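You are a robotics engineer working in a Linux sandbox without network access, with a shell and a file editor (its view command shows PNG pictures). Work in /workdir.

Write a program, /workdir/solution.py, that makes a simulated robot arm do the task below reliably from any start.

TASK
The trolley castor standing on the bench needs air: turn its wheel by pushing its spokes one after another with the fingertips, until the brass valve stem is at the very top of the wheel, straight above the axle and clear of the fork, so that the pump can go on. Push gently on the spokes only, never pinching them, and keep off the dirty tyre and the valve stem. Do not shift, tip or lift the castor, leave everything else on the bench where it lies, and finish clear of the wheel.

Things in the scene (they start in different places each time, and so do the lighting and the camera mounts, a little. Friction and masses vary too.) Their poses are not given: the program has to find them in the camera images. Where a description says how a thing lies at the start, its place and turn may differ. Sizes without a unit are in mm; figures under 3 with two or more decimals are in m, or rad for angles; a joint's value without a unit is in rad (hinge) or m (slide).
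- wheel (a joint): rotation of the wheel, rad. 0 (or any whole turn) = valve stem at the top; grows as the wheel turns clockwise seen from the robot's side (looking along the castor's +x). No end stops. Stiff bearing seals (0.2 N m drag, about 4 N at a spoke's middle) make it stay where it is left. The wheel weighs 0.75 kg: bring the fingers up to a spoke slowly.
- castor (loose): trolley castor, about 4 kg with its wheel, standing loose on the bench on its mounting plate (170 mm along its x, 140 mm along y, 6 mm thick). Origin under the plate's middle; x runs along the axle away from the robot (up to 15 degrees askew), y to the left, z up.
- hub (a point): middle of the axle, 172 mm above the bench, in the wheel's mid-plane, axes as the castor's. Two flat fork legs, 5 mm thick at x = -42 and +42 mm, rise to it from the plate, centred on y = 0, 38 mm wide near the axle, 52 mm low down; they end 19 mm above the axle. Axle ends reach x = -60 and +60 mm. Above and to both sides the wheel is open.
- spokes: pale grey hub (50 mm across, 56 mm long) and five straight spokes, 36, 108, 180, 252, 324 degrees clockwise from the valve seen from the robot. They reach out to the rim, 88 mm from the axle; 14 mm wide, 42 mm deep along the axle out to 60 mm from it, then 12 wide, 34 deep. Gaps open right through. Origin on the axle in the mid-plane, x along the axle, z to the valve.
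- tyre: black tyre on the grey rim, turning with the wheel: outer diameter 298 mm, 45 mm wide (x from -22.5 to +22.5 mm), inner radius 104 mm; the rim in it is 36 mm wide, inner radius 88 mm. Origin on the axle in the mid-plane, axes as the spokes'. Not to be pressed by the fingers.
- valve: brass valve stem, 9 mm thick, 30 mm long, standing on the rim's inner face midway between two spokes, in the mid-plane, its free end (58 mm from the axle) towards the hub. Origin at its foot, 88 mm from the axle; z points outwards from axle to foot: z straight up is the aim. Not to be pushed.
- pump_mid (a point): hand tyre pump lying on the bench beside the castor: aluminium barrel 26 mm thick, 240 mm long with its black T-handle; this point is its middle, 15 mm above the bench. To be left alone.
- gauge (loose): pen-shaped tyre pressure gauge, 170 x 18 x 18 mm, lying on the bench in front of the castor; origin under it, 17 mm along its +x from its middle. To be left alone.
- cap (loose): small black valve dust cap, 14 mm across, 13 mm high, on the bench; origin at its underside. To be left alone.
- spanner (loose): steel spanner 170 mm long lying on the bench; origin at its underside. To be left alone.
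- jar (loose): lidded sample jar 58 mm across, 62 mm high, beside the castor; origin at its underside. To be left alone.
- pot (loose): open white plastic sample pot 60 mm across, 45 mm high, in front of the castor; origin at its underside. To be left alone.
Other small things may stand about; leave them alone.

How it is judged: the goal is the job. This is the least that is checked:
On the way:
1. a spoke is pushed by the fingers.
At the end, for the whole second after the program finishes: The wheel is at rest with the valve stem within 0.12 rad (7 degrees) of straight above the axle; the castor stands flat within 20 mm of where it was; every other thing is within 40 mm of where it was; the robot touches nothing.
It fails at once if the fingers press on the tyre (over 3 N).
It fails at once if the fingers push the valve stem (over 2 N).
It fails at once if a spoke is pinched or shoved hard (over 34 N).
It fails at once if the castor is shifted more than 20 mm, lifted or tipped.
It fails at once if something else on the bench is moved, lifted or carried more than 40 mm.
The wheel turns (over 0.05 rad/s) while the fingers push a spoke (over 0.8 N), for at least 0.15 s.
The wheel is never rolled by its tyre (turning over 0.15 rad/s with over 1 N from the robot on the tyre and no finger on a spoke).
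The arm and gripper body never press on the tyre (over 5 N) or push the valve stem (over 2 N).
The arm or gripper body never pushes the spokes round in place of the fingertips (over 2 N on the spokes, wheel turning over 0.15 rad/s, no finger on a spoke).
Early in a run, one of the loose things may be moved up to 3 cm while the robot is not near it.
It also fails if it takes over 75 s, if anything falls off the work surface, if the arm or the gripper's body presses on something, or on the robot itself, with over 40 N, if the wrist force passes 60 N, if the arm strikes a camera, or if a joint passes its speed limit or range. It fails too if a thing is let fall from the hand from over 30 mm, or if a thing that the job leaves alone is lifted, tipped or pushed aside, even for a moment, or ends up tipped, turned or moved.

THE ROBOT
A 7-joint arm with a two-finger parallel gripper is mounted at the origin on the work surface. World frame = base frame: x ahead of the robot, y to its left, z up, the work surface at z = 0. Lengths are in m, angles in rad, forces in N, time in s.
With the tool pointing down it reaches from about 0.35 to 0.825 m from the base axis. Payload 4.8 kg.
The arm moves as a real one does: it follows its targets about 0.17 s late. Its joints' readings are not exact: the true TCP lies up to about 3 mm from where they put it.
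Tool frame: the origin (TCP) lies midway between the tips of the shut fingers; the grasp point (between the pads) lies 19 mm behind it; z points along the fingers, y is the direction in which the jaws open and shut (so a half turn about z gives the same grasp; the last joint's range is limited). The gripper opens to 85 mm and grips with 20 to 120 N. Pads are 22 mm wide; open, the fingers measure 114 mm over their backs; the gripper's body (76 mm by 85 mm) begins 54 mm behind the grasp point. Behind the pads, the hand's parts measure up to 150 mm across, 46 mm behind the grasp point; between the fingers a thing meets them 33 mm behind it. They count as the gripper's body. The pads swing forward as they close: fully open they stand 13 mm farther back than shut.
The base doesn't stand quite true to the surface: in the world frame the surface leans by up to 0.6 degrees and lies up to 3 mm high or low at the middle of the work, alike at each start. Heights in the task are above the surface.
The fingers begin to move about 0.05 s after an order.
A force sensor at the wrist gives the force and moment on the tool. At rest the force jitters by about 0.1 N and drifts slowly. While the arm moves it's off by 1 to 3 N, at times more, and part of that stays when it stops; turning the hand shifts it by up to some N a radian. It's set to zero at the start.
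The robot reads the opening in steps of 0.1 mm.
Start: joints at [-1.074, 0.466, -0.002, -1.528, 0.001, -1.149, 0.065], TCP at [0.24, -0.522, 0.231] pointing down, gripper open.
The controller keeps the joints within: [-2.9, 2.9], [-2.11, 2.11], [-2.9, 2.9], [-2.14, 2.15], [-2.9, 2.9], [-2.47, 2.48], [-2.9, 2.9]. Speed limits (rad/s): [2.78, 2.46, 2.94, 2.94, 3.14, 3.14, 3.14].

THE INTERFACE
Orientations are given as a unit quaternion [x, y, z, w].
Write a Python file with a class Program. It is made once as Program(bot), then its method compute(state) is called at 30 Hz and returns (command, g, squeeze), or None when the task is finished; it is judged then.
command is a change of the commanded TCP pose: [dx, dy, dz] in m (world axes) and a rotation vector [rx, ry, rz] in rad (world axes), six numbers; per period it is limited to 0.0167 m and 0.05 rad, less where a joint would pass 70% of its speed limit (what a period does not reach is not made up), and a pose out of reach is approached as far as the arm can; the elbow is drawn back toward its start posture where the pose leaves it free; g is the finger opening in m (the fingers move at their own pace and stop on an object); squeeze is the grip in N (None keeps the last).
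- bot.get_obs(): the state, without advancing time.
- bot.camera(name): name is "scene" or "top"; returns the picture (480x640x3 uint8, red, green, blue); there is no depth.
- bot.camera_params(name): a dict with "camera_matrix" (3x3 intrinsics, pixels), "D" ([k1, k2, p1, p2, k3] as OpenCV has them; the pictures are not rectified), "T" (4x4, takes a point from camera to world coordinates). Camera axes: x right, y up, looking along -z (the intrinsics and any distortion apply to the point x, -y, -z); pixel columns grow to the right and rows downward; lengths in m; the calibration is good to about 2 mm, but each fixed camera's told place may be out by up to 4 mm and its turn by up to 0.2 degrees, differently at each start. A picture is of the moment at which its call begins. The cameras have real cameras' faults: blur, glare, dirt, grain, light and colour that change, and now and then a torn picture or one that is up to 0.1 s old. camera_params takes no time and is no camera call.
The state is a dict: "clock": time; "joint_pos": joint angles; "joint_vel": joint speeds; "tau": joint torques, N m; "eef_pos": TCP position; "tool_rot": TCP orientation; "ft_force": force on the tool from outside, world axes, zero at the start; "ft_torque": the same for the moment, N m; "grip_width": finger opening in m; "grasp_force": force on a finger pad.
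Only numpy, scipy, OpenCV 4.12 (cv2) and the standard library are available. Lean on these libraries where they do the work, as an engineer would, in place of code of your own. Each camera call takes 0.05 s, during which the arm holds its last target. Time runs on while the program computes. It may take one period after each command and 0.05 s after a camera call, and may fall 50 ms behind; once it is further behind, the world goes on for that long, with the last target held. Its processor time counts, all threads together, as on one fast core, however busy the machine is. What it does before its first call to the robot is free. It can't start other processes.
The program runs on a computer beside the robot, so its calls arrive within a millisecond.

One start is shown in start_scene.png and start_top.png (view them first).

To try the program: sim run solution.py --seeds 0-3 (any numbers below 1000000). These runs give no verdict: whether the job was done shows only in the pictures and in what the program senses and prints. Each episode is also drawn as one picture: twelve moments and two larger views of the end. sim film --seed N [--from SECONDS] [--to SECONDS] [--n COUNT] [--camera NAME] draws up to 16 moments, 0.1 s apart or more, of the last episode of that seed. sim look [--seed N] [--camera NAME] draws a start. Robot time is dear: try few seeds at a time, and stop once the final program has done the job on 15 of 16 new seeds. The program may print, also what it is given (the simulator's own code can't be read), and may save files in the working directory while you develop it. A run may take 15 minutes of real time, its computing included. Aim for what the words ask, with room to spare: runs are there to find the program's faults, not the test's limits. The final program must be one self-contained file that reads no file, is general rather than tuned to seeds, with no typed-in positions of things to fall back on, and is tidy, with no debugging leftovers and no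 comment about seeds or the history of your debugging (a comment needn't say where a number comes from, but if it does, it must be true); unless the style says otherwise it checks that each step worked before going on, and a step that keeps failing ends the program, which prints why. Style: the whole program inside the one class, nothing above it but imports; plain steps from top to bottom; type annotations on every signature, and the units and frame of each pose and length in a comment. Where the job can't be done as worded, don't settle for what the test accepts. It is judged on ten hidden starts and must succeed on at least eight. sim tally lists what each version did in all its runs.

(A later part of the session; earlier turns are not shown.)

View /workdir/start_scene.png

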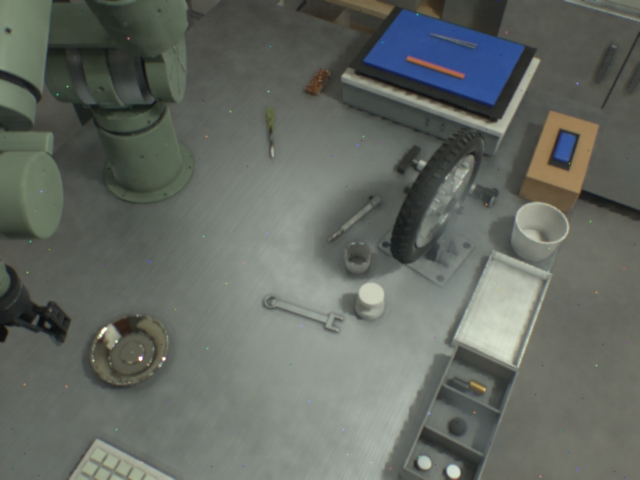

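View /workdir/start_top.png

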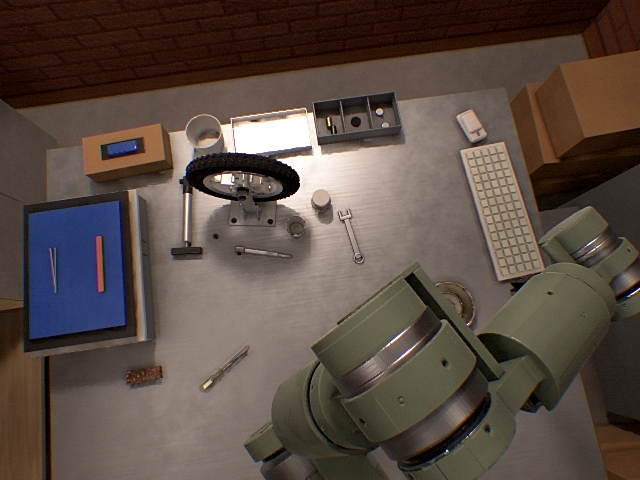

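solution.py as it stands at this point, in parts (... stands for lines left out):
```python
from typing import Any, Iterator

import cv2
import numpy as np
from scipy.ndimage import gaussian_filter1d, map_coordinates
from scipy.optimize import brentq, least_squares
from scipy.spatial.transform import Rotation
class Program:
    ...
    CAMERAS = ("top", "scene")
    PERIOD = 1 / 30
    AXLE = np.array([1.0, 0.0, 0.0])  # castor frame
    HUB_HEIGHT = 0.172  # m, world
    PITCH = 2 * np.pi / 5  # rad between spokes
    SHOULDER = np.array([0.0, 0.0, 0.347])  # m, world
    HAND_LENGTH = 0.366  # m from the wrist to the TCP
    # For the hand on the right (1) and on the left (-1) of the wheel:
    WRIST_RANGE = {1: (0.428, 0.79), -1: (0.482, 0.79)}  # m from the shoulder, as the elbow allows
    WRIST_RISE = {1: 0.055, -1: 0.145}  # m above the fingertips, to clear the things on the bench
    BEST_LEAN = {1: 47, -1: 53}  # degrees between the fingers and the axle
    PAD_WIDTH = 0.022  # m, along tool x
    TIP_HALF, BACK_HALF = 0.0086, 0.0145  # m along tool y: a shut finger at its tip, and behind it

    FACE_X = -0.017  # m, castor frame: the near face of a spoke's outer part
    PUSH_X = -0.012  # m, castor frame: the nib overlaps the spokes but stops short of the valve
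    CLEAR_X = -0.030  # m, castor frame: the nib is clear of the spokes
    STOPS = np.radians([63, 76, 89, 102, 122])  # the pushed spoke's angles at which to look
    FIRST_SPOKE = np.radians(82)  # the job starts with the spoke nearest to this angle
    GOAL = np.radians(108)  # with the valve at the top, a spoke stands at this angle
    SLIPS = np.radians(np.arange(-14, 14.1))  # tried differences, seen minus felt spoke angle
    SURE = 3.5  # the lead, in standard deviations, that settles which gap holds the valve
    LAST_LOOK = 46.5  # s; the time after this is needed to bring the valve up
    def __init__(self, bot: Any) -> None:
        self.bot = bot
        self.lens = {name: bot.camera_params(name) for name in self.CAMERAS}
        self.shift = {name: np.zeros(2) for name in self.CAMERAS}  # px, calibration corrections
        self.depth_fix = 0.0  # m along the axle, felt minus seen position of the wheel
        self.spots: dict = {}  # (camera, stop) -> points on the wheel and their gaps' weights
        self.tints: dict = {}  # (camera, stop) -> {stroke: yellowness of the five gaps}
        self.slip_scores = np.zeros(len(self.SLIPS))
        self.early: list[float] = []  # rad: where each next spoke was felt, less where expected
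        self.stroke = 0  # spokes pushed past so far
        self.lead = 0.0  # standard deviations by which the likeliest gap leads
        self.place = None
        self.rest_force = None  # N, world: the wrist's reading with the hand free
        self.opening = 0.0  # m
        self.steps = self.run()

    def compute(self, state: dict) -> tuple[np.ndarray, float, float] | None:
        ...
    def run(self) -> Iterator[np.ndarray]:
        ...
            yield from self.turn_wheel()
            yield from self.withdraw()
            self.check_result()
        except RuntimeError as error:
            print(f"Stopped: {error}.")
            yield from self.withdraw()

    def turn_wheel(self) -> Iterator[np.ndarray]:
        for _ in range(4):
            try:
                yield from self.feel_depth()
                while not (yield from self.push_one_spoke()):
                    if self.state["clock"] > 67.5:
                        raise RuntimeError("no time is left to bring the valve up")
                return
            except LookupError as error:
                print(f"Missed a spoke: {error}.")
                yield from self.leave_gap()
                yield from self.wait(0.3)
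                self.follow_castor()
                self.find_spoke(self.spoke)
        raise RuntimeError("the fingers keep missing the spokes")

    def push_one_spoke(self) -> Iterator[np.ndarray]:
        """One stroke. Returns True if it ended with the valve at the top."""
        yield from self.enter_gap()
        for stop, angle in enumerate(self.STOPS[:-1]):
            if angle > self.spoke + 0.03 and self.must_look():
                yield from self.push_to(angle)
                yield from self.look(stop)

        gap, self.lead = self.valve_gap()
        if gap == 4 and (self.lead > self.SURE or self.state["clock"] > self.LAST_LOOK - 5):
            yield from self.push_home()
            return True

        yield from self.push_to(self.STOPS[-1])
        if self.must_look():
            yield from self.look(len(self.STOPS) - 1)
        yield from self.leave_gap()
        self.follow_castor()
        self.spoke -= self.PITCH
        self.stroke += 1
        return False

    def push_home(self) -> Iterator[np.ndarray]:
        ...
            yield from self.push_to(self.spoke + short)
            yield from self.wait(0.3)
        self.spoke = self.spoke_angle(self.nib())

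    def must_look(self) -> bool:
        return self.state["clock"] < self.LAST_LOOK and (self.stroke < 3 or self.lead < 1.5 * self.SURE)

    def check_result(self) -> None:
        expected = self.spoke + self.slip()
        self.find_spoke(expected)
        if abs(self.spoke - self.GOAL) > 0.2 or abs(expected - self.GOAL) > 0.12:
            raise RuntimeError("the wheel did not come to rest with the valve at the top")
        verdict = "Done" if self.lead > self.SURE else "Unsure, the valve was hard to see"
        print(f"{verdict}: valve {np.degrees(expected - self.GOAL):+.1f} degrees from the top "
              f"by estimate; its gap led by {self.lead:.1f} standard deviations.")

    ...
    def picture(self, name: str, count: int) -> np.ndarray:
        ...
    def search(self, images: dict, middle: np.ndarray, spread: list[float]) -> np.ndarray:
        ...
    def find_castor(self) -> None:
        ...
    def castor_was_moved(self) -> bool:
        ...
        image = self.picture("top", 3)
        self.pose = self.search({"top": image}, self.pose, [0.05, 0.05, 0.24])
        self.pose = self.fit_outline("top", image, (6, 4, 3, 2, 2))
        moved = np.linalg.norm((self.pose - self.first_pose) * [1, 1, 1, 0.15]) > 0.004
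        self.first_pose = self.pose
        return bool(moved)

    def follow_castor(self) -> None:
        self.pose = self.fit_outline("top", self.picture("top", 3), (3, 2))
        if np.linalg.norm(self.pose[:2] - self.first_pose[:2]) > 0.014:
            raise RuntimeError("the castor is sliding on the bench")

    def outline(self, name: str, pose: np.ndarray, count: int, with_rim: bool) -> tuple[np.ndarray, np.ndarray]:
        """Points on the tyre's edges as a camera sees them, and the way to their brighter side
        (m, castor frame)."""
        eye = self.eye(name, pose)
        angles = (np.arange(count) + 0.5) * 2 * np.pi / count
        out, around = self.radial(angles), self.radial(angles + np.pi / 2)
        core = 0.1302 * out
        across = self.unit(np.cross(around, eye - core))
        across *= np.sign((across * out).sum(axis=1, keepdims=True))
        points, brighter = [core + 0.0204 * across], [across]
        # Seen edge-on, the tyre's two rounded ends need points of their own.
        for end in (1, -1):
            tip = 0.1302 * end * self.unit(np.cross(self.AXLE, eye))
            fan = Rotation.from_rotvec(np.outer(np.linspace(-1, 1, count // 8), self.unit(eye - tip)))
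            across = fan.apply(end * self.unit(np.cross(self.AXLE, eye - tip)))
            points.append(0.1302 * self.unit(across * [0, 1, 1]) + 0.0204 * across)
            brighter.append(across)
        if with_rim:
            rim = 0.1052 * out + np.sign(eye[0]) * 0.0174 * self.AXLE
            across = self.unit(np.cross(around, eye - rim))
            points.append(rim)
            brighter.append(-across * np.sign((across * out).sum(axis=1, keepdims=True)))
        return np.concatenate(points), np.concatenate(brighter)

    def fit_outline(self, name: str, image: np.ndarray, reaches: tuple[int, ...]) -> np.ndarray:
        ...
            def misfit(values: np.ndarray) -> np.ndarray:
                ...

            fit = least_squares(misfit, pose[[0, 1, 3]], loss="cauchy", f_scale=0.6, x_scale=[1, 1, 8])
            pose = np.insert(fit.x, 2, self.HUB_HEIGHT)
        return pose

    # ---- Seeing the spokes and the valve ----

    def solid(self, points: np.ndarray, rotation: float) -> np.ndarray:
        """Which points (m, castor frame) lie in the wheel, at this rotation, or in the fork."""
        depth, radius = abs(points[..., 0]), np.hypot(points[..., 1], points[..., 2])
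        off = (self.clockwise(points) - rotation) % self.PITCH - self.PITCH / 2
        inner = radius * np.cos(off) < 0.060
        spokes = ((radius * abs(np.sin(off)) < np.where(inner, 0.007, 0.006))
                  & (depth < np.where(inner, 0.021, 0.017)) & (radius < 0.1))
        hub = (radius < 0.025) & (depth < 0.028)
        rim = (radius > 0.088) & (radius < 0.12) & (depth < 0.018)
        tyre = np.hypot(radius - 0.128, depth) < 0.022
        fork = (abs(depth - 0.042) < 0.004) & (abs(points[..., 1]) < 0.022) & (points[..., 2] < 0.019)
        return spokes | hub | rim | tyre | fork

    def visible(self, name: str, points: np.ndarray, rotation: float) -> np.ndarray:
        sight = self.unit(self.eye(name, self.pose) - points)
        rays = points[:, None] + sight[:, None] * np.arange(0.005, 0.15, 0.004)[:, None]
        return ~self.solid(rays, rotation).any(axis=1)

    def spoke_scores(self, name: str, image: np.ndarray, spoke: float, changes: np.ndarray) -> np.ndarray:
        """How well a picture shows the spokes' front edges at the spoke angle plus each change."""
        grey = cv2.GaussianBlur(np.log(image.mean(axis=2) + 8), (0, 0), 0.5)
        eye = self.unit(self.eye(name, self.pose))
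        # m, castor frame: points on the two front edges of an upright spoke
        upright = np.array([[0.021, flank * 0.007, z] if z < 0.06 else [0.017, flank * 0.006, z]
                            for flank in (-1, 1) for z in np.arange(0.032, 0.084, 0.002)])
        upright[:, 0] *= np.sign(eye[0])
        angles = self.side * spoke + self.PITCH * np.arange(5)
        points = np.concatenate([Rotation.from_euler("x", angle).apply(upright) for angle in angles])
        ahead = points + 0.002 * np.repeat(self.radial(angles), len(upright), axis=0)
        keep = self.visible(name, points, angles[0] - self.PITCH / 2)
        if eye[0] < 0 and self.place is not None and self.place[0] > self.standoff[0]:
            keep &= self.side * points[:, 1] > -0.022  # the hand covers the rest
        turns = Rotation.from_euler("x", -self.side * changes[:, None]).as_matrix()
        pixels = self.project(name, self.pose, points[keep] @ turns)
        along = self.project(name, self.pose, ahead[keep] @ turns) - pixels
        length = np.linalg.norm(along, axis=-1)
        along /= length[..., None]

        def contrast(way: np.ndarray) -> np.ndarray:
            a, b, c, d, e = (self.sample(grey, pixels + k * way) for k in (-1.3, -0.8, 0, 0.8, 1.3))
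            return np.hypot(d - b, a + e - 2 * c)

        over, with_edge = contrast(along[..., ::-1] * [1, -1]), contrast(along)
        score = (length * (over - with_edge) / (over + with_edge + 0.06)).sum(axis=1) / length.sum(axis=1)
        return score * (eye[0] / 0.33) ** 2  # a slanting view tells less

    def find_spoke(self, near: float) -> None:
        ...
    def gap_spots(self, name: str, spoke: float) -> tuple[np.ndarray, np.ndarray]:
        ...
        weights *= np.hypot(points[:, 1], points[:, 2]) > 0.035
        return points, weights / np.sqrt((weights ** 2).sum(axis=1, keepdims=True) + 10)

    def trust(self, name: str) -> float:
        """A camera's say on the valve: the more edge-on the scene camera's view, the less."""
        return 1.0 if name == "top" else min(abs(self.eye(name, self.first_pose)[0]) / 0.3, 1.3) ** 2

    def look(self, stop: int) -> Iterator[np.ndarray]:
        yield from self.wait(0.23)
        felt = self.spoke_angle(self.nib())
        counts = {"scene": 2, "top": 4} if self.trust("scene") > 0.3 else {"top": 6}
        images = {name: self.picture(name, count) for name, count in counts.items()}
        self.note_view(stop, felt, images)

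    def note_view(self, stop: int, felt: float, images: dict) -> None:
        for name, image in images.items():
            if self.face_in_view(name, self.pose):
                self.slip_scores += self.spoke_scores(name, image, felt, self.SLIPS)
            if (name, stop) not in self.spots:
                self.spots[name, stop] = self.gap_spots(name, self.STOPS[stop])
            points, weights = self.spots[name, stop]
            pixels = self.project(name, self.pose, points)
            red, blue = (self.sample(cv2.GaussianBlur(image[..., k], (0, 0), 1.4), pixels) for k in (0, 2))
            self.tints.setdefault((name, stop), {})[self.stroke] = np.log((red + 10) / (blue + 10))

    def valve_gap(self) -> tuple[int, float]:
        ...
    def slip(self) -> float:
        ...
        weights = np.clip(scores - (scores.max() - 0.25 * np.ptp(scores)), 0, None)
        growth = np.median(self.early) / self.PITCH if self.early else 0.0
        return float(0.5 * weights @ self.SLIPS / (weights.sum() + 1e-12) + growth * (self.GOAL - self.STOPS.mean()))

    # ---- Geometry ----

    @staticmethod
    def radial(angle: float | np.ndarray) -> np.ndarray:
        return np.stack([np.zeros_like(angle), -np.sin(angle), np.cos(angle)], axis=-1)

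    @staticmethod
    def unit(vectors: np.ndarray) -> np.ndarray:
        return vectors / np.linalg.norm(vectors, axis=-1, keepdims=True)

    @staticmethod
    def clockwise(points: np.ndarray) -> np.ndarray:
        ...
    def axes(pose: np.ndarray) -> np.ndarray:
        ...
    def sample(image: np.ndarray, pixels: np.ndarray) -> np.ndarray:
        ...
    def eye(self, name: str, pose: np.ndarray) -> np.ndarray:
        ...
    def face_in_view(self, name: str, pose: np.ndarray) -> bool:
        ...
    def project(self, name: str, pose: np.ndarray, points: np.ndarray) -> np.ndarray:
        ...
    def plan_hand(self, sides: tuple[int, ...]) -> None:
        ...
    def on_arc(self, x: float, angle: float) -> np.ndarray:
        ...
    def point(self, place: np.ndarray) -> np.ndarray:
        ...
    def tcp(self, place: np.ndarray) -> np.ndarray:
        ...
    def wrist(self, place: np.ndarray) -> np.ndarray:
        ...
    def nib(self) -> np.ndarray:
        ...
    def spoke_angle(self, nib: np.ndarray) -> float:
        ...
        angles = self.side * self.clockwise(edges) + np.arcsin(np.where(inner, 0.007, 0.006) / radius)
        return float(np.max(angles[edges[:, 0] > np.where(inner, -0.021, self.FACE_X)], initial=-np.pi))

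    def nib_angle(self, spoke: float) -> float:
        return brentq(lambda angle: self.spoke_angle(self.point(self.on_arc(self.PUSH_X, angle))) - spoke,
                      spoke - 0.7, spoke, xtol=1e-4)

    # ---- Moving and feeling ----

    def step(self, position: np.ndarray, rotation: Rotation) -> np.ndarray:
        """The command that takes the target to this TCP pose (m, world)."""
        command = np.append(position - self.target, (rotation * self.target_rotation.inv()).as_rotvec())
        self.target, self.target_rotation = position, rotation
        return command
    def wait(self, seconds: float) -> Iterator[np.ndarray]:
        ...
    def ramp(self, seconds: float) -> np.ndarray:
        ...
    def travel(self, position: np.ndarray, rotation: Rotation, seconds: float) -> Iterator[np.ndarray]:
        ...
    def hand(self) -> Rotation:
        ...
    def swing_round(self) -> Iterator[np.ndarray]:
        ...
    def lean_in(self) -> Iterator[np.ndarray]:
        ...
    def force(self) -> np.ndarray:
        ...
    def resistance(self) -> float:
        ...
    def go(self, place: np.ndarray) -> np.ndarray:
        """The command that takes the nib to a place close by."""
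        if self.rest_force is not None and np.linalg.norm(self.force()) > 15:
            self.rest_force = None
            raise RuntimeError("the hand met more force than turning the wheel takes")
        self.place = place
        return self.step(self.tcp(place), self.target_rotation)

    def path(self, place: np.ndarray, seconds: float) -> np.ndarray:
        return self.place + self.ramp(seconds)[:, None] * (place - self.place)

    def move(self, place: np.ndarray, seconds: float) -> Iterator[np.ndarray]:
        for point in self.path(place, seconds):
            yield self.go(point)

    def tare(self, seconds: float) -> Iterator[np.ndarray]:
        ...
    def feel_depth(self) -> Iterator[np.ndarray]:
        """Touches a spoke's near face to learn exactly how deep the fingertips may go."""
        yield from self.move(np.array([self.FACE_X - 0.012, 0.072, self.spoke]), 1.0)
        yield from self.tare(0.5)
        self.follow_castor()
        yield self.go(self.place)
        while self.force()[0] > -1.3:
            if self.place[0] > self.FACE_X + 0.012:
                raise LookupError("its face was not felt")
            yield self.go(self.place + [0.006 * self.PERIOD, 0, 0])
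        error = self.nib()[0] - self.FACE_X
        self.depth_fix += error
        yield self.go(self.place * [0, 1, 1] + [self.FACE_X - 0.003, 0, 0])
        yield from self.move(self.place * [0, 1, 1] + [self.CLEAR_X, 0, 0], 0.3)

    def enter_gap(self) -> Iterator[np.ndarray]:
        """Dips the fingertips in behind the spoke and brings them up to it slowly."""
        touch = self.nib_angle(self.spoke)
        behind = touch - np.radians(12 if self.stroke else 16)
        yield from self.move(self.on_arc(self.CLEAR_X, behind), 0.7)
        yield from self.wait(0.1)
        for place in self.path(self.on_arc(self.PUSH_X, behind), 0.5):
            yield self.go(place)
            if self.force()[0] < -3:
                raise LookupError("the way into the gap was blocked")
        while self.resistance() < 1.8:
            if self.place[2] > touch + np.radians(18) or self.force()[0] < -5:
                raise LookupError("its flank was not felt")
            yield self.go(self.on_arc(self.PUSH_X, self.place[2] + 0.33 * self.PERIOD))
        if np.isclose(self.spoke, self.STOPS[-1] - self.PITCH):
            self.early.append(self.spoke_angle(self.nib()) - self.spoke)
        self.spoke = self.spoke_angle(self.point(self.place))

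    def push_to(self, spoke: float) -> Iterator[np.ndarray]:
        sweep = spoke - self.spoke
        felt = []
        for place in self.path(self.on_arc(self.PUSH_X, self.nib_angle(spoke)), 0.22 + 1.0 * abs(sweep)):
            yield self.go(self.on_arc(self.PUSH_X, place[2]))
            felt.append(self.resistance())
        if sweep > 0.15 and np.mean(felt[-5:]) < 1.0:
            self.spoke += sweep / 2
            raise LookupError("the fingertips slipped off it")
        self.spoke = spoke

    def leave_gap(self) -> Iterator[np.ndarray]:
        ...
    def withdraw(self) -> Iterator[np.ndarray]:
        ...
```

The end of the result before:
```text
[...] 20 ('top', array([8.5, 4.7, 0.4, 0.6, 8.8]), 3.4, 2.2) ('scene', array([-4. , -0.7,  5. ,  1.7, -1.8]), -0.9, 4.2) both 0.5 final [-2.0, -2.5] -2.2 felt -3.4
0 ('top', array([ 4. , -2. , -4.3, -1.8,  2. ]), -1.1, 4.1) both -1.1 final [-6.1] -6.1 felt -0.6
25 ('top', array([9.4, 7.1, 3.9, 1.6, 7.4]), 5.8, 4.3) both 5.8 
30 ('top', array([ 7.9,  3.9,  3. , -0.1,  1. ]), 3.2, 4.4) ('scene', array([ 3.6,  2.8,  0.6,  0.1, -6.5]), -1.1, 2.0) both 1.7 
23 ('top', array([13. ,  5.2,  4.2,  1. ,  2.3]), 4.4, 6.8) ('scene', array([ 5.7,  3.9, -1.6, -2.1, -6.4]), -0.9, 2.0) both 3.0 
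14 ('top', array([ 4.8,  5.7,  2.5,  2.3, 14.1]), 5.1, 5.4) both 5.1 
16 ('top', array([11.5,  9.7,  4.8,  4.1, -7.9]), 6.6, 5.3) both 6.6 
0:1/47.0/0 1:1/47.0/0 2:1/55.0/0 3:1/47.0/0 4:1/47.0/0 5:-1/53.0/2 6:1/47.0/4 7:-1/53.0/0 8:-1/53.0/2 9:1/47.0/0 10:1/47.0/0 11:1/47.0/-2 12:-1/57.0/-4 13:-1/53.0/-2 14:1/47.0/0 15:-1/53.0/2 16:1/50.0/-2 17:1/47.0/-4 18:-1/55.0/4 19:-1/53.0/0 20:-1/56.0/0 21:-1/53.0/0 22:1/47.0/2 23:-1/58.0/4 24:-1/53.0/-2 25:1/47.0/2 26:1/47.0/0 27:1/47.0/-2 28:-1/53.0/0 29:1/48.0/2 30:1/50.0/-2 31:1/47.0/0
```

```bash
cd /workdir; cat > dep.py <<'E'
exec(open('off.py').read().split('Z=pickle')[0])
import solution,inspect,textwrap,cv2
from scipy.spatial.transform import Rotation
np.set_printoptions(precision=1,suppress=True,linewidth=200)
src=textwrap.dedent(inspect.getsource(Program.spoke_scores)).replace("    turns = Rot","    o=np.array([self.DX*np.sign(eye[0]),0,0]);points=points+o;ahead=ahead+o\n    if self.HALF: keep&=self.HALF*points[:,1]>-.022\n    turns = Rot");exec(src);Program.spoke_scores=spoke_scores
ch=np.radians(np.arange(-16,17));dxs=np.arange(-3,2.1,.5)
def pk(s): w=np.clip(s-(s.max()-.25*np.ptp(s)),0,None);return np.degrees(w@ch/w.sum())
O={'top':[],'scene':[]};H={'top':[],'scene':[]}
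for i in range(32):
    p=Program(Bot(i));p.find_castor();p.side=1;p.DX=p.HALF=0;p.find_spoke(1.3)
    for n in O:
        if not p.face_in_view(n,p.pose):continue
        im=p.picture(n,4);o=[];h=[]
        for p.DX in dxs*1e-3:
            p.HALF=0;o.append(p.spoke_scores(n,im,p.spoke,ch).max());a=[]
            for p.HALF in(1,-1): a.append(pk(p.spoke_scores(n,im,p.spoke,ch)))
            h.append((a[0]-a[1])/2)
        O[n].append(o);H[n].append(h)
print(dxs)
for n in O: print(n,np.mean(O[n],0)*100,'one-sided bias',np.mean(H[n],0),np.std(H[n],0))
E
python3 dep.py
```

```text
[-3.  -2.5 -2.  -1.5 -1.  -0.5  0.   0.5  1.   1.5  2. ]
top [27.5 28.1 28.2 28.1 27.7 27.4 27.  26.4 25.7 24.3 22.5] one-sided bias [-2.5 -1.6 -0.6  0.4  1.3  2.2  2.8  3.5  4.3  5.3  6.3] [2.2 1.9 1.8 1.9 2.1 2.  2.1 2.2 2.2 2.1 2.1]
scene [24.8 25.7 26.2 26.5 26.6 26.6 26.5 25.9 25.  23.7 22.3] one-sided bias [-2.7 -2.1 -1.5 -0.9 -0.2  0.6  1.4  2.2  3.1  4.1  5.1] [1.9 1.8 1.7 1.8 1.8 1.9 2.1 2.3 2.5 2.6 2.6]
```

```bash
cd /workdir; python3 - <<'E'
s=open('/workdir/solution.py').read()
def cut(a,b,new):
    global s
    i=s.index(a);j=s.index(b,i);s=s[:i]+new+s[j:]
def rep(a,b):
    global s
    assert a in s,a
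    s=s.replace(a,b)
rep("points on the two front edges of an upright spoke","points on the two front edges of an upright spoke, as pictures show them")
rep("[0.021, flank * 0.007, z] if z < 0.06 else [0.017, flank","[0.0196, flank * 0.007, z] if z < 0.06 else [0.0156, flank")
rep("0.0086, 0.0145","0.007, 0.013")
rep("from typing import Any, Iterator","from typing import Any, Generator, Iterator")
rep("def push_one_spoke(self) -> Iterator[np.ndarray]","def push_one_spoke(self) -> Generator[np.ndarray, None, bool]")
cut("        return brentq(","    # ---- Moving",'''        """The nib's angle on the stroke that pushes a spoke to the given angle."""

        def miss(angle: float) -> float:
            return self.spoke_angle(self.point(self.on_arc(self.PUSH_X, angle))) - spoke

        return brentq(miss, spoke - 0.7, spoke, xtol=1e-4)

''')
rep("            self.rest_force = None\n            raise RuntimeError(\"the hand met","            raise RuntimeError(\"the hand met")
rep('''                raise LookupError("the way into''','''                yield from self.move(self.on_arc(self.CLEAR_X, behind), 0.1)
                raise LookupError("the way into''')
rep("if np.isclose(self.spoke,","if self.stroke and np.isclose(self.spoke,")
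rep("self.FACE_X - 0.012, 0.072","self.FACE_X - 0.011, 0.072");rep("self.FACE_X + 0.012","self.FACE_X + 0.010")
cut("        error = self.nib()[0]","    def enter_gap",'''        self.depth_fix += self.nib()[0] - self.FACE_X
        yield self.go(np.array([self.FACE_X - 0.003, 0.072, self.spoke]))
        yield from self.move(np.array([self.CLEAR_X, 0.072, self.spoke]), 0.3)

''')
rep('''        self.follow_castor()
        yield self.go(self.place)
''','''        self.follow_castor()
        yield self.go(self.place)
''')
rep('''        core = 0.1302 * out
''','''        ring, tube = 0.1302, 0.0204  # m: the radii of a torus with the knobbly tyre's outline
        core = ring * out
''')
rep("0.1302 * end","ring * end");rep("0.1302 * self.unit","ring * self.unit");rep("0.0204 * across","tube * across")
rep("        self.place = None\n","        self.place = None  # where the nib is told to be, once the hand is at the wheel\n")
rep("        self.spots: dict","        self.spoke = 0.0  # rad: the angle of the spoke being pushed\n        self.spots: dict")
rep("{stroke: yellowness of the five gaps}","{stroke: yellowness at those points}")
rep("    def path(self, place: np.ndarray, seconds: float) -> np.ndarray:\n",'    def path(self, place: np.ndarray, seconds: float) -> np.ndarray:\n        """The places, one for each period, on the way to the given one."""\n')
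rep("    def push_to(self, spoke: float) -> Iterator[np.ndarray]:\n",'    def push_to(self, spoke: float) -> Iterator[np.ndarray]:\n        """Pushes the spoke on to an angle, checking that it is felt to resist."""\n')
rep("    def look(self, stop: int) -> Iterator[np.ndarray]:\n",'    def look(self, stop: int) -> Iterator[np.ndarray]:\n        """Lets the wheel come to rest at a stop and photographs it."""\n')
rep("felt: float, images: dict) -> None:\n",'felt: float, images: dict) -> None:\n        """Keeps what the pictures tell of the spokes\' angle and of the gaps\' colour."""\n')
rep("    def turn_wheel(self) -> Iterator[np.ndarray]:\n",'    def turn_wheel(self) -> Iterator[np.ndarray]:\n        """Pushes spokes until the valve is up. After a miss, finds the wheel afresh and goes on."""\n')
rep("rotation: float) -> np.ndarray:\n        sight",'rotation: float) -> np.ndarray:\n        """Which points (m, castor frame) a camera can see, with the wheel at this rotation."""\n        sight')
rep("    def follow_castor(self) -> None:\n",'    def follow_castor(self) -> None:\n        """Keeps up with the little that the castor creeps under the pushes."""\n')
rep("    def check_result(self) -> None:\n",'    def check_result(self) -> None:\n        """Checks by touch and, more coarsely, by sight that a spoke stands at the goal."""\n')
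rep("    def radial(angle: float | np.ndarray) -> np.ndarray:\n",'    def radial(angle: float | np.ndarray) -> np.ndarray:\n        """The direction (castor frame) out from the axle, at an angle clockwise from the top."""\n')
open('/workdir/solution.py','w').write(s)
E
awk 'length>120{print FILENAME":"FNR}' solution.py; cat solution.py
```

```text
from typing import Any, Generator, Iterator

import cv2
import numpy as np
from scipy.ndimage import gaussian_filter1d, map_coordinates
from scipy.optimize import brentq, least_squares
from scipy.spatial.transform import Rotation


class Program:
    """Turns a castor's wheel, spoke by spoke, until its valve stem is at the top.

    The shut fingers lean in from one side and push one spoke after another downwards. The deep
    spokes mostly hide the valve, so it is found by comparing pictures taken one spoke apart:
    the only gap that looks different is the one that the brass tints yellow.

    Lengths are in m, angles in rad, forces in N, times in s. Frames:
      world   the robot's base.
      castor  origin in the middle of the axle, x along the axle away from the robot, z up.
      pose    the castor frame in the world, as [x, y, z, yaw].
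      place   the nib (the middle of the fingertips' edge that reaches farthest into the wheel)
              in the castor frame, as [x, radius, angle].
    The wheel's rotation counts clockwise from the top, seen from the robot. Angles of the nib and
    of the pushed spoke count from the top towards the hand's side.
    """

    CAMERAS = ("top", "scene")
    PERIOD = 1 / 30
    AXLE = np.array([1.0, 0.0, 0.0])  # castor frame
    HUB_HEIGHT = 0.172  # m, world
    PITCH = 2 * np.pi / 5  # rad between spokes

    SHOULDER = np.array([0.0, 0.0, 0.347])  # m, world
    HAND_LENGTH = 0.366  # m from the wrist to the TCP
    # For the hand on the right (1) and on the left (-1) of the wheel:
    WRIST_RANGE = {1: (0.428, 0.79), -1: (0.482, 0.79)}  # m from the shoulder, as the elbow allows
    WRIST_RISE = {1: 0.055, -1: 0.145}  # m above the fingertips, to clear the things on the bench
    BEST_LEAN = {1: 47, -1: 53}  # degrees between the fingers and the axle
    PAD_WIDTH = 0.022  # m, along tool x
    TIP_HALF, BACK_HALF = 0.007, 0.013  # m along tool y: a shut finger at its tip, and behind it

    FACE_X = -0.017  # m, castor frame: the near face of a spoke's outer part
    PUSH_X = -0.012  # m, castor frame: the nib overlaps the spokes but stops short of the valve
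    CLEAR_X = -0.030  # m, castor frame: the nib is clear of the spokes
    STOPS = np.radians([63, 76, 89, 102, 122])  # the pushed spoke's angles at which to look
    FIRST_SPOKE = np.radians(82)  # the job starts with the spoke nearest to this angle
    GOAL = np.radians(108)  # with the valve at the top, a spoke stands at this angle
    SLIPS = np.radians(np.arange(-14, 14.1))  # tried differences, seen minus felt spoke angle
    SURE = 3.5  # the lead, in standard deviations, that settles which gap holds the valve
    LAST_LOOK = 46.5  # s; the time after this is needed to bring the valve up

    def __init__(self, bot: Any) -> None:
        self.bot = bot
        self.lens = {name: bot.camera_params(name) for name in self.CAMERAS}
        self.shift = {name: np.zeros(2) for name in self.CAMERAS}  # px, calibration corrections
        self.depth_fix = 0.0  # m along the axle, felt minus seen position of the wheel
        self.spoke = 0.0  # rad: the angle of the spoke being pushed
        self.spots: dict = {}  # (camera, stop) -> points on the wheel and their gaps' weights
        self.tints: dict = {}  # (camera, stop) -> {stroke: yellowness at those points}
        self.slip_scores = np.zeros(len(self.SLIPS))
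        self.early: list[float] = []  # rad: where each next spoke was felt, less where expected
        self.stroke = 0  # spokes pushed past so far
        self.lead = 0.0  # standard deviations by which the likeliest gap leads
        self.place = None  # where the nib is told to be, once the hand is at the wheel
        self.rest_force = None  # N, world: the wrist's reading with the hand free
        self.opening = 0.0  # m
        self.steps = self.run()

    def compute(self, state: dict) -> tuple[np.ndarray, float, float] | None:
        self.state = state
        command = next(self.steps, None)
        return None if command is None else (command, self.opening, 20.0)

    # ---- The job ----

    def run(self) -> Iterator[np.ndarray]:
        self.target = np.array(self.state["eef_pos"])  # m, world: the commanded TCP
        self.target_rotation = Rotation.from_quat(self.state["tool_rot"])
        try:
            self.find_castor()
            self.plan_hand((1, -1))
            self.find_spoke(self.FIRST_SPOKE)
            yield from self.swing_round()
            yield from self.lean_in()
            if self.castor_was_moved():
                self.plan_hand((self.side,))
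                self.find_spoke(self.FIRST_SPOKE)
                yield from self.lean_in()
            yield from self.turn_wheel()
            yield from self.withdraw()
            self.check_result()
        except RuntimeError as error:
            print(f"Stopped: {error}.")
            yield from self.withdraw()

    def turn_wheel(self) -> Iterator[np.ndarray]:
        """Pushes spokes until the valve is up. After a miss, finds the wheel afresh and goes on."""
        for _ in range(4):
            try:
                yield from self.feel_depth()
                while not (yield from self.push_one_spoke()):
                    if self.state["clock"] > 67.5:
                        raise RuntimeError("no time is left to bring the valve up")
                return
            except LookupError as error:
                print(f"Missed a spoke: {error}.")
                yield from self.leave_gap()
                yield from self.wait(0.3)
                self.follow_castor()
                self.find_spoke(self.spoke)
        raise RuntimeError("the fingers keep missing the spokes")

    def push_one_spoke(self) -> Generator[np.ndarray, None, bool]:
        """One stroke. Returns True if it ended with the valve at the top."""
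        yield from self.enter_gap()
        for stop, angle in enumerate(self.STOPS[:-1]):
            if angle > self.spoke + 0.03 and self.must_look():
                yield from self.push_to(angle)
                yield from self.look(stop)

        gap, self.lead = self.valve_gap()
        if gap == 4 and (self.lead > self.SURE or self.state["clock"] > self.LAST_LOOK - 5):
            yield from self.push_home()
            return True

        yield from self.push_to(self.STOPS[-1])
        if self.must_look():
            yield from self.look(len(self.STOPS) - 1)
        yield from self.leave_gap()
        self.follow_castor()
        self.spoke -= self.PITCH
        self.stroke += 1
        return False

    def push_home(self) -> Iterator[np.ndarray]:
        """Pushes the spoke to the goal, and makes up for what the arm falls short."""
        goal = self.GOAL - self.slip()
        yield from self.push_to(max(goal, self.spoke))
        yield from self.wait(0.35)
        short = goal - self.spoke_angle(self.nib())
        if short > 0.012:
            yield from self.push_to(self.spoke + short)
            yield from self.wait(0.3)
        self.spoke = self.spoke_angle(self.nib())

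    def must_look(self) -> bool:
        return self.state["clock"] < self.LAST_LOOK and (self.stroke < 3 or self.lead < 1.5 * self.SURE)

    def check_result(self) -> None:
        """Checks by touch and, more coarsely, by sight that a spoke stands at the goal."""
        expected = self.spoke + self.slip()
        self.find_spoke(expected)
        if abs(self.spoke - self.GOAL) > 0.2 or abs(expected - self.GOAL) > 0.12:
            raise RuntimeError("the wheel did not come to rest with the valve at the top")
        verdict = "Done" if self.lead > self.SURE else "Unsure, the valve was hard to see"
        print(f"{verdict}: valve {np.degrees(expected - self.GOAL):+.1f} degrees from the top "
              f"by estimate; its gap led by {self.lead:.1f} standard deviations.")

    # ---- Seeing the castor ----

    def picture(self, name: str, count: int) -> np.ndarray:
        """The mean of a few pictures."""
        return np.mean([self.bot.camera(name) for _ in range(count)], axis=0, dtype=np.float32)

    def search(self, images: dict, middle: np.ndarray, spread: list[float]) -> np.ndarray:
        """The pose, within a spread [x, y, yaw] (m, rad, world), with the clearest dark outline."""
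        greys = {name: cv2.GaussianBlur(np.log(image.mean(axis=2) + 8), (0, 0), 1.5)
                 for name, image in images.items()}
        moves = np.array([[x, y, 0] for x in np.arange(-spread[0], spread[0] + 1e-6, 0.01)
                          for y in np.arange(-spread[1], spread[1] + 1e-6, 0.01)])
        found = []
        for turn in np.arange(-spread[2], spread[2] + 1e-6, 0.08):
            pose = middle + [0, 0, 0, turn]
            contrast = np.zeros(len(moves))
            for name, grey in greys.items():
                points, outwards = self.outline(name, pose, 24, with_rim=False)
                points = points + (moves @ self.axes(pose))[:, None]
                outside, inside = (self.sample(grey, self.project(name, pose, points + reach * outwards))
                                   for reach in (0.011, -0.011))
                contrast += np.clip(outside - inside, -0.6, 0.6).mean(axis=1)
            found.append((contrast.max(), pose + np.append(moves[contrast.argmax()], 0)))
        return max(found, key=lambda entry: entry[0])[1]

    def find_castor(self) -> None:
        """Searches the bench ahead of the robot for the tyre, then fits its outline closely."""
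        images = {name: self.picture(name, 4) for name in self.CAMERAS}
        self.pose = self.search(images, np.array([0.63, 0, self.HUB_HEIGHT, 0]), [0.17, 0.30, 0.72])

        # Each camera is a few mm out: take the middle and keep each one's offset in its picture.
        self.pose = top = self.fit_outline("top", images["top"], (6, 4, 3, 2, 2))
        scene = self.fit_outline("scene", images["scene"], (6, 4, 3, 2))
        if np.linalg.norm(top[:2] - scene[:2]) > 0.02 or abs(top[3] - scene[3]) > 0.035:
            scene = top  # the scene camera, which may see the tyre against shadow, is the weaker
        self.pose = self.first_pose = np.append(0.55 * top[:3] + 0.45 * scene[:3], top[3])
        for name, pose in zip(self.CAMERAS, (top, scene)):
            self.shift[name] = self.project(name, pose, np.zeros(3)) - self.project(name, self.pose, np.zeros(3))

    def castor_was_moved(self) -> bool:
        """Finds the castor afresh, in case someone moved it while the hand was on its way."""
        image = self.picture("top", 3)
        self.pose = self.search({"top": image}, self.pose, [0.05, 0.05, 0.24])
        self.pose = self.fit_outline("top", image, (6, 4, 3, 2, 2))
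        moved = np.linalg.norm((self.pose - self.first_pose) * [1, 1, 1, 0.15]) > 0.004
        self.first_pose = self.pose
        return bool(moved)

    def follow_castor(self) -> None:
        """Keeps up with the little that the castor creeps under the pushes."""
        self.pose = self.fit_outline("top", self.picture("top", 3), (3, 2))
        if np.linalg.norm(self.pose[:2] - self.first_pose[:2]) > 0.014:
            raise RuntimeError("the castor is sliding on the bench")

    def outline(self, name: str, pose: np.ndarray, count: int, with_rim: bool) -> tuple[np.ndarray, np.ndarray]:
        """Points on the tyre's edges as a camera sees them, and the way to their brighter side
        (m, castor frame)."""
        eye = self.eye(name, pose)
        angles = (np.arange(count) + 0.5) * 2 * np.pi / count
        out, around = self.radial(angles), self.radial(angles + np.pi / 2)
        ring, tube = 0.1302, 0.0204  # m: the radii of a torus with the knobbly tyre's outline
        core = ring * out
        across = self.unit(np.cross(around, eye - core))
        across *= np.sign((across * out).sum(axis=1, keepdims=True))
        points, brighter = [core + tube * across], [across]
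        # Seen edge-on, the tyre's two rounded ends need points of their own.
        for end in (1, -1):
            tip = ring * end * self.unit(np.cross(self.AXLE, eye))
            fan = Rotation.from_rotvec(np.outer(np.linspace(-1, 1, count // 8), self.unit(eye - tip)))
            across = fan.apply(end * self.unit(np.cross(self.AXLE, eye - tip)))
            points.append(ring * self.unit(across * [0, 1, 1]) + tube * across)
            brighter.append(across)
        if with_rim:
            rim = 0.1052 * out + np.sign(eye[0]) * 0.0174 * self.AXLE
            across = self.unit(np.cross(around, eye - rim))
            points.append(rim)
            brighter.append(-across * np.sign((across * out).sum(axis=1, keepdims=True)))
        return np.concatenate(points), np.concatenate(brighter)

    def fit_outline(self, name: str, image: np.ndarray, reaches: tuple[int, ...]) -> np.ndarray:
        """The pose that best fits the tyre's edges, sought within each reach (px) in turn."""
        grey = cv2.GaussianBlur(np.sqrt(image.mean(axis=2) + 8), (0, 0), 0.7)
        pose = self.pose
        for reach in reaches:
            points, brighter = self.outline(name, pose, 72, self.face_in_view(name, pose))
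            pixels = self.project(name, pose, points)
            normal = self.unit(self.project(name, pose, points + 0.001 * brighter) - pixels)
            offsets = np.arange(-reach, reach + 0.01, 0.125)
            line = pixels + offsets[:, None, None] * normal
            rise = self.sample(grey, line + normal / 2) - self.sample(grey, line - normal / 2)
            offset = offsets[rise.argmax(axis=0)]
            good = (rise.max(axis=0) > 0.15) & (abs(offset) < reach)
            if good.mean() < 0.3:
                raise RuntimeError(f"the {name} camera does not show the tyre")

            def misfit(values: np.ndarray) -> np.ndarray:
                moved = self.project(name, np.insert(values, 2, self.HUB_HEIGHT), points) - pixels
                return ((moved * normal).sum(axis=1) - offset)[good]

            fit = least_squares(misfit, pose[[0, 1, 3]], loss="cauchy", f_scale=0.6, x_scale=[1, 1, 8])
            pose = np.insert(fit.x, 2, self.HUB_HEIGHT)
        return pose

    # ---- Seeing the spokes and the valve ----

    def solid(self, points: np.ndarray, rotation: float) -> np.ndarray:
        """Which points (m, castor frame) lie in the wheel, at this rotation, or in the fork."""
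        depth, radius = abs(points[..., 0]), np.hypot(points[..., 1], points[..., 2])
        off = (self.clockwise(points) - rotation) % self.PITCH - self.PITCH / 2
        inner = radius * np.cos(off) < 0.060
        spokes = ((radius * abs(np.sin(off)) < np.where(inner, 0.007, 0.006))
                  & (depth < np.where(inner, 0.021, 0.017)) & (radius < 0.1))
        hub = (radius < 0.025) & (depth < 0.028)
        rim = (radius > 0.088) & (radius < 0.12) & (depth < 0.018)
        tyre = np.hypot(radius - 0.128, depth) < 0.022
        fork = (abs(depth - 0.042) < 0.004) & (abs(points[..., 1]) < 0.022) & (points[..., 2] < 0.019)
        return spokes | hub | rim | tyre | fork
< truncated lines 276-366 >
...r k in (0, 2))
            self.tints.setdefault((name, stop), {})[self.stroke] = np.log((red + 10) / (blue + 10))

    def valve_gap(self) -> tuple[int, float]:
        """The valve's gap, counted onwards from the fingers' own, and its lead over the next best."""
        rows = {name: [] for name in self.CAMERAS}
        for (name, stop), views in self.tints.items():
            if len(views) > 1:
                excess = np.array(list(views.values()))
                excess -= excess.mean(axis=0)
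                excess -= np.median(excess, axis=1, keepdims=True)
                excess /= 1.48 * np.median(abs(excess)) + 1e-9
                excess += 0.3 * np.clip(excess, 0, 8) ** 2  # small, strong spots count for more
                per_gap = (excess - excess.mean(axis=0)) @ self.spots[name, stop][1].T
                per_gap -= per_gap.mean(axis=1, keepdims=True)
                rows[name] += [np.roll(row, self.stroke - stroke) for stroke, row in zip(views, per_gap)]
        votes, variance = np.zeros(5), 1e-9
        for name, seen in rows.items():
            if len(seen) >= 8:
                noise = np.sqrt(len(seen)) * 1.48 * np.median(np.abs(seen)) + 1e-9
                votes += self.trust(name) * np.sum(seen, axis=0) / noise
                variance += 2 * self.trust(name) ** 2
        second, best = np.sort(votes)[-2:]
        return int(votes.argmax()), float((best - second) / np.sqrt(variance))

    def slip(self) -> float:
        """How far the spoke, near the goal, lies beyond where the fingers' position puts it.

        Sight and touch are about equally exact, so half of their mean difference is taken. Spokes
        felt early or late show how the difference grows along the stroke.
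        """
        scores = self.slip_scores
        weights = np.clip(scores - (scores.max() - 0.25 * np.ptp(scores)), 0, None)
        growth = np.median(self.early) / self.PITCH if self.early else 0.0
        return float(0.5 * weights @ self.SLIPS / (weights.sum() + 1e-12) + growth * (self.GOAL - self.STOPS.mean()))

    # ---- Geometry ----

    @staticmethod
    def radial(angle: float | np.ndarray) -> np.ndarray:
        """The direction (castor frame) out from the axle, at an angle clockwise from the top."""
        return np.stack([np.zeros_like(angle), -np.sin(angle), np.cos(angle)], axis=-1)

    @staticmethod
    def unit(vectors: np.ndarray) -> np.ndarray:
        return vectors / np.linalg.norm(vectors, axis=-1, keepdims=True)

    @staticmethod
    def clockwise(points: np.ndarray) -> np.ndarray:
        return np.arctan2(-points[..., 1], points[..., 2])

    @staticmethod
    def axes(pose: np.ndarray) -> np.ndarray:
        return Rotation.from_euler("z", pose[3]).as_matrix()

    @staticmethod
    def sample(image: np.ndarray, pixels: np.ndarray) -> np.ndarray:
        return map_coordinates(image, [pixels[..., 1], pixels[..., 0]], order=1, mode="nearest")

    def eye(self, name: str, pose: np.ndarray) -> np.ndarray:
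        """The camera's position (m, castor frame)."""
        return (self.lens[name]["T"][:3, 3] - pose[:3]) @ self.axes(pose)

    def face_in_view(self, name: str, pose: np.ndarray) -> bool:
        return name == "top" or abs(self.eye(name, pose)[0]) > 0.2

    def project(self, name: str, pose: np.ndarray, points: np.ndarray) -> np.ndarray:
        """Pixels of points (m, castor frame)."""
        lens = self.lens[name]
        local = (points - self.eye(name, pose)) @ (self.axes(pose).T @ lens["T"][:3, :3] * [1, -1, -1])
        pixels, _ = cv2.projectPoints(local.reshape(-1, 3), np.zeros(3), np.zeros(3),
                                      lens["camera_matrix"], lens["D"])
        return pixels.reshape(*points.shape[:-1], 2) + self.shift[name]

    def plan_hand(self, sides: tuple[int, ...]) -> None:
        """Chooses the side and the lean, as near the best lean as the arm can reach."""
        options = [(side, degrees) for side in sides for degrees in range(33, 62)]
        options.sort(key=lambda option: abs(option[1] - self.BEST_LEAN[option[0]]))
        for self.side, degrees in options:
            lean = np.radians(degrees)
            self.lean_from = np.arccos(self.WRIST_RISE[self.side] / (self.HAND_LENGTH * np.sin(lean)))
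            self.standoff = np.array([-0.08, 0.12, self.lean_from])  # the place where the hand waits
            out = self.radial(self.side * self.lean_from)
            self.along = np.cos(lean) * self.AXLE - np.sin(lean) * out  # tool z, castor frame
            self.across = np.sin(lean) * self.AXLE + np.cos(lean) * out  # tool x, castor frame
            places = [self.on_arc(self.CLEAR_X, 0.3), self.on_arc(self.CLEAR_X, 1.8), self.standoff]
            reaches = [np.linalg.norm(self.wrist(place) - self.SHOULDER) for place in places]
            nearest, farthest = self.WRIST_RANGE[self.side]
            if nearest < min(reaches) and max(reaches) < farthest:
                return
        raise RuntimeError("the hand cannot get at the spokes where the castor stands")

    def on_arc(self, x: float, angle: float) -> np.ndarray:
        """A place on the stroke. The radius keeps the tip inside the spoke's step, shrinks so that
        friction offsets the sideways push, and grows outside the wheel to clear the fork."""
        radius = np.interp(angle, [0.5, 1.2, 2.0], [0.060, 0.052, 0.050]) + (self.PUSH_X - x) / 3
        return np.array([x, radius, angle])

    def point(self, place: np.ndarray) -> np.ndarray:
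        """The nib (m, castor frame) at a place."""
        return place[0] * self.AXLE + place[1] * self.radial(self.side * place[2])

    def tcp(self, place: np.ndarray) -> np.ndarray:
        """The TCP (m, world) that puts the nib at a place."""
        local = self.point(place) + self.depth_fix * self.AXLE - self.PAD_WIDTH / 2 * self.across
        return self.pose[:3] + self.axes(self.pose) @ local

    def wrist(self, place: np.ndarray) -> np.ndarray:
        """The wrist (m, world) with the nib at a place."""
        return self.tcp(place) - self.HAND_LENGTH * self.axes(self.pose) @ self.along

    def nib(self) -> np.ndarray:
        """Where the nib is now (m, castor frame)."""
        local = (self.state["eef_pos"] - self.pose[:3]) @ self.axes(self.pose)
        return local - self.depth_fix * self.AXLE + self.PAD_WIDTH / 2 * self.across

    def spoke_angle(self, nib: np.ndarray) -> float:
        """The angle of a spoke that the fingertips push, with the nib there (m, castor frame)."""
        back = np.linspace(0, self.PAD_WIDTH, 89)[:, None]
        down = self.radial(self.side * (self.lean_from + np.pi / 2))
        edges = np.concatenate([nib + self.TIP_HALF * down - back * self.across,
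                                nib + self.BACK_HALF * down - (back + 0.002) * self.along])
        radius = np.hypot(edges[:, 1], edges[:, 2])
        inner = radius < 0.0604
        angles = self.side * self.clockwise(edges) + np.arcsin(np.where(inner, 0.007, 0.006) / radius)
        return float(np.max(angles[edges[:, 0] > np.where(inner, -0.021, self.FACE_X)], initial=-np.pi))

    def nib_angle(self, spoke: float) -> float:
        """The nib's angle on the stroke that pushes a spoke to the given angle."""

        def miss(angle: float) -> float:
            return self.spoke_angle(self.point(self.on_arc(self.PUSH_X, angle))) - spoke

        return brentq(miss, spoke - 0.7, spoke, xtol=1e-4)

    # ---- Moving and feeling ----

    def step(self, position: np.ndarray, rotation: Rotation) -> np.ndarray:
        """The command that takes the target to this TCP pose (m, world)."""
        command = np.append(position - self.target, (rotation * self.target_rotation.inv()).as_rotvec())
        self.target, self.target_rotation = position, rotation
        return command

    def wait(self, seconds: float) -> Iterator[np.ndarray]:
        for _ in range(round(seconds / self.PERIOD)):
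            yield np.zeros(6)

    def ramp(self, seconds: float) -> np.ndarray:
        count = max(2, round(seconds / self.PERIOD))
        return (1 - np.cos(np.pi * np.arange(1, count + 1) / count)) / 2

    def travel(self, position: np.ndarray, rotation: Rotation, seconds: float) -> Iterator[np.ndarray]:
        """Moves to a TCP pose (m, world) along a curve round the robot's base."""
        start, end = (np.array([np.arctan2(y, x), np.hypot(x, y), z]) for x, y, z in (self.target, position))
        first = Rotation.from_euler("z", -start[0]) * self.target_rotation
        turn = (Rotation.from_euler("z", -end[0]) * rotation * first.inv()).as_rotvec()
        for share in self.ramp(seconds):
            bearing, reach, height = start + share * (end - start)
            swing = Rotation.from_euler("z", bearing)
            yield self.step(swing.apply([reach, 0, height]), swing * Rotation.from_rotvec(share * turn) * first)

    def hand(self) -> Rotation:
        """The tool's working orientation (world)."""
        tool = np.column_stack([self.across, np.cross(self.along, self.across), self.along])
        return Rotation.from_matrix(self.axes(self.pose) @ tool)

    def swing_round(self) -> Iterator[np.ndarray]:
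        """Rises above the wheel's height and swings, pointing down, to the chosen side."""
        wrist = self.wrist(self.standoff)
        side_bearing = np.arctan2(wrist[1], wrist[0])
        for bearing in sorted({min(side_bearing, -0.8), side_bearing}):
            swing = bearing - np.arctan2(self.target[1], self.target[0])
            above = np.array([0.44 * np.cos(bearing), 0.44 * np.sin(bearing), 0.40])  # m, world
            seconds = max(1.1 if bearing <= -0.8 else 0.3, 1.5 * abs(swing))
            yield from self.travel(above, Rotation.from_euler("z", swing) * self.target_rotation, seconds)

    def lean_in(self) -> Iterator[np.ndarray]:
        """Brings the hand to its working orientation, at a distance from the wheel."""
        for _ in range(3):
            turn = (self.hand() * self.target_rotation.inv()).magnitude()
            yield from self.travel(self.tcp(self.standoff), self.hand(), 0.7 + 0.9 * turn)
            yield from self.wait(0.4)
            position, rotation = np.array(self.state["eef_pos"]), Rotation.from_quat(self.state["tool_rot"])
            if np.linalg.norm(position - self.target) < 0.005 and (rotation * self.hand().inv()).magnitude() < 0.02:
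                self.place = self.standoff
                return
            self.target, self.target_rotation = position, rotation
        raise RuntimeError("the hand did not reach its pose beside the wheel")

    def force(self) -> np.ndarray:
        """The force on the hand (N, castor frame)."""
        return (self.state["ft_force"] - self.rest_force) @ self.axes(self.pose)

    def resistance(self) -> float:
        """The force (N) with which the wheel resists the stroke."""
        return -self.force() @ self.radial(self.clockwise(self.nib()) + self.side * (np.pi / 2 + 0.2))

    def go(self, place: np.ndarray) -> np.ndarray:
        """The command that takes the nib to a place close by."""
        if self.rest_force is not None and np.linalg.norm(self.force()) > 15:
            raise RuntimeError("the hand met more force than turning the wheel takes")
        self.place = place
        return self.step(self.tcp(place), self.target_rotation)

    def path(self, place: np.ndarray, seconds: float) -> np.ndarray:
        """The places, one for each period, on the way to the given one."""
        return self.place + self.ramp(seconds)[:, None] * (place - self.place)

    def move(self, place: np.ndarray, seconds: float) -> Iterator[np.ndarray]:
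        for point in self.path(place, seconds):
            yield self.go(point)

    def tare(self, seconds: float) -> Iterator[np.ndarray]:
        readings = []
        for command in self.wait(seconds):
            yield command
            readings.append(self.state["ft_force"])
        self.rest_force = np.mean(readings[-5:], axis=0)

    def feel_depth(self) -> Iterator[np.ndarray]:
        """Touches a spoke's near face to learn exactly how deep the fingertips may go."""
        yield from self.move(np.array([self.FACE_X - 0.011, 0.072, self.spoke]), 1.0)
        yield from self.tare(0.5)
        self.follow_castor()
        yield self.go(self.place)
        while self.force()[0] > -1.3:
            if self.place[0] > self.FACE_X + 0.010:
                raise LookupError("its face was not felt")
            yield self.go(self.place + [0.006 * self.PERIOD, 0, 0])
        self.depth_fix += self.nib()[0] - self.FACE_X
        yield self.go(np.array([self.FACE_X - 0.003, 0.072, self.spoke]))
        yield from self.move(np.array([self.CLEAR_X, 0.072, self.spoke]), 0.3)

    def enter_gap(self) -> Iterator[np.ndarray]:
        """Dips the fingertips in behind the spoke and brings them up to it slowly."""
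        touch = self.nib_angle(self.spoke)
        behind = touch - np.radians(12 if self.stroke else 16)
        yield from self.move(self.on_arc(self.CLEAR_X, behind), 0.7)
        yield from self.wait(0.1)
        for place in self.path(self.on_arc(self.PUSH_X, behind), 0.5):
            yield self.go(place)
            if self.force()[0] < -3:
                yield from self.move(self.on_arc(self.CLEAR_X, behind), 0.1)
                raise LookupError("the way into the gap was blocked")
        while self.resistance() < 1.8:
            if self.place[2] > touch + np.radians(18) or self.force()[0] < -5:
                raise LookupError("its flank was not felt")
            yield self.go(self.on_arc(self.PUSH_X, self.place[2] + 0.33 * self.PERIOD))
        if self.stroke and np.isclose(self.spoke, self.STOPS[-1] - self.PITCH):
            self.early.append(self.spoke_angle(self.nib()) - self.spoke)
        self.spoke = self.spoke_angle(self.point(self.place))

    def push_to(self, spoke: float) -> Iterator[np.ndarray]:
        """Pushes the spoke on to an angle, checking that it is felt to resist."""
        sweep = spoke - self.spoke
        felt = []
        for place in self.path(self.on_arc(self.PUSH_X, self.nib_angle(spoke)), 0.22 + 1.0 * abs(sweep)):
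            yield self.go(self.on_arc(self.PUSH_X, place[2]))
            felt.append(self.resistance())
        if sweep > 0.15 and np.mean(felt[-5:]) < 1.0:
            self.spoke += sweep / 2
            raise LookupError("the fingertips slipped off it")
        self.spoke = spoke

    def leave_gap(self) -> Iterator[np.ndarray]:
        yield from self.wait(0.1)
        yield from self.move(self.place - [0, 0, np.radians(4)], 0.2)
        yield from self.move(self.on_arc(self.CLEAR_X, self.place[2] - np.radians(2)), 0.35)

    def withdraw(self) -> Iterator[np.ndarray]:
        if self.place is not None and self.place[0] > -0.05:
            self.rest_force = None
            yield from self.leave_gap()
            yield from self.move(self.standoff, 0.9)
            self.opening = 0.01
            yield from self.wait(0.4)
```

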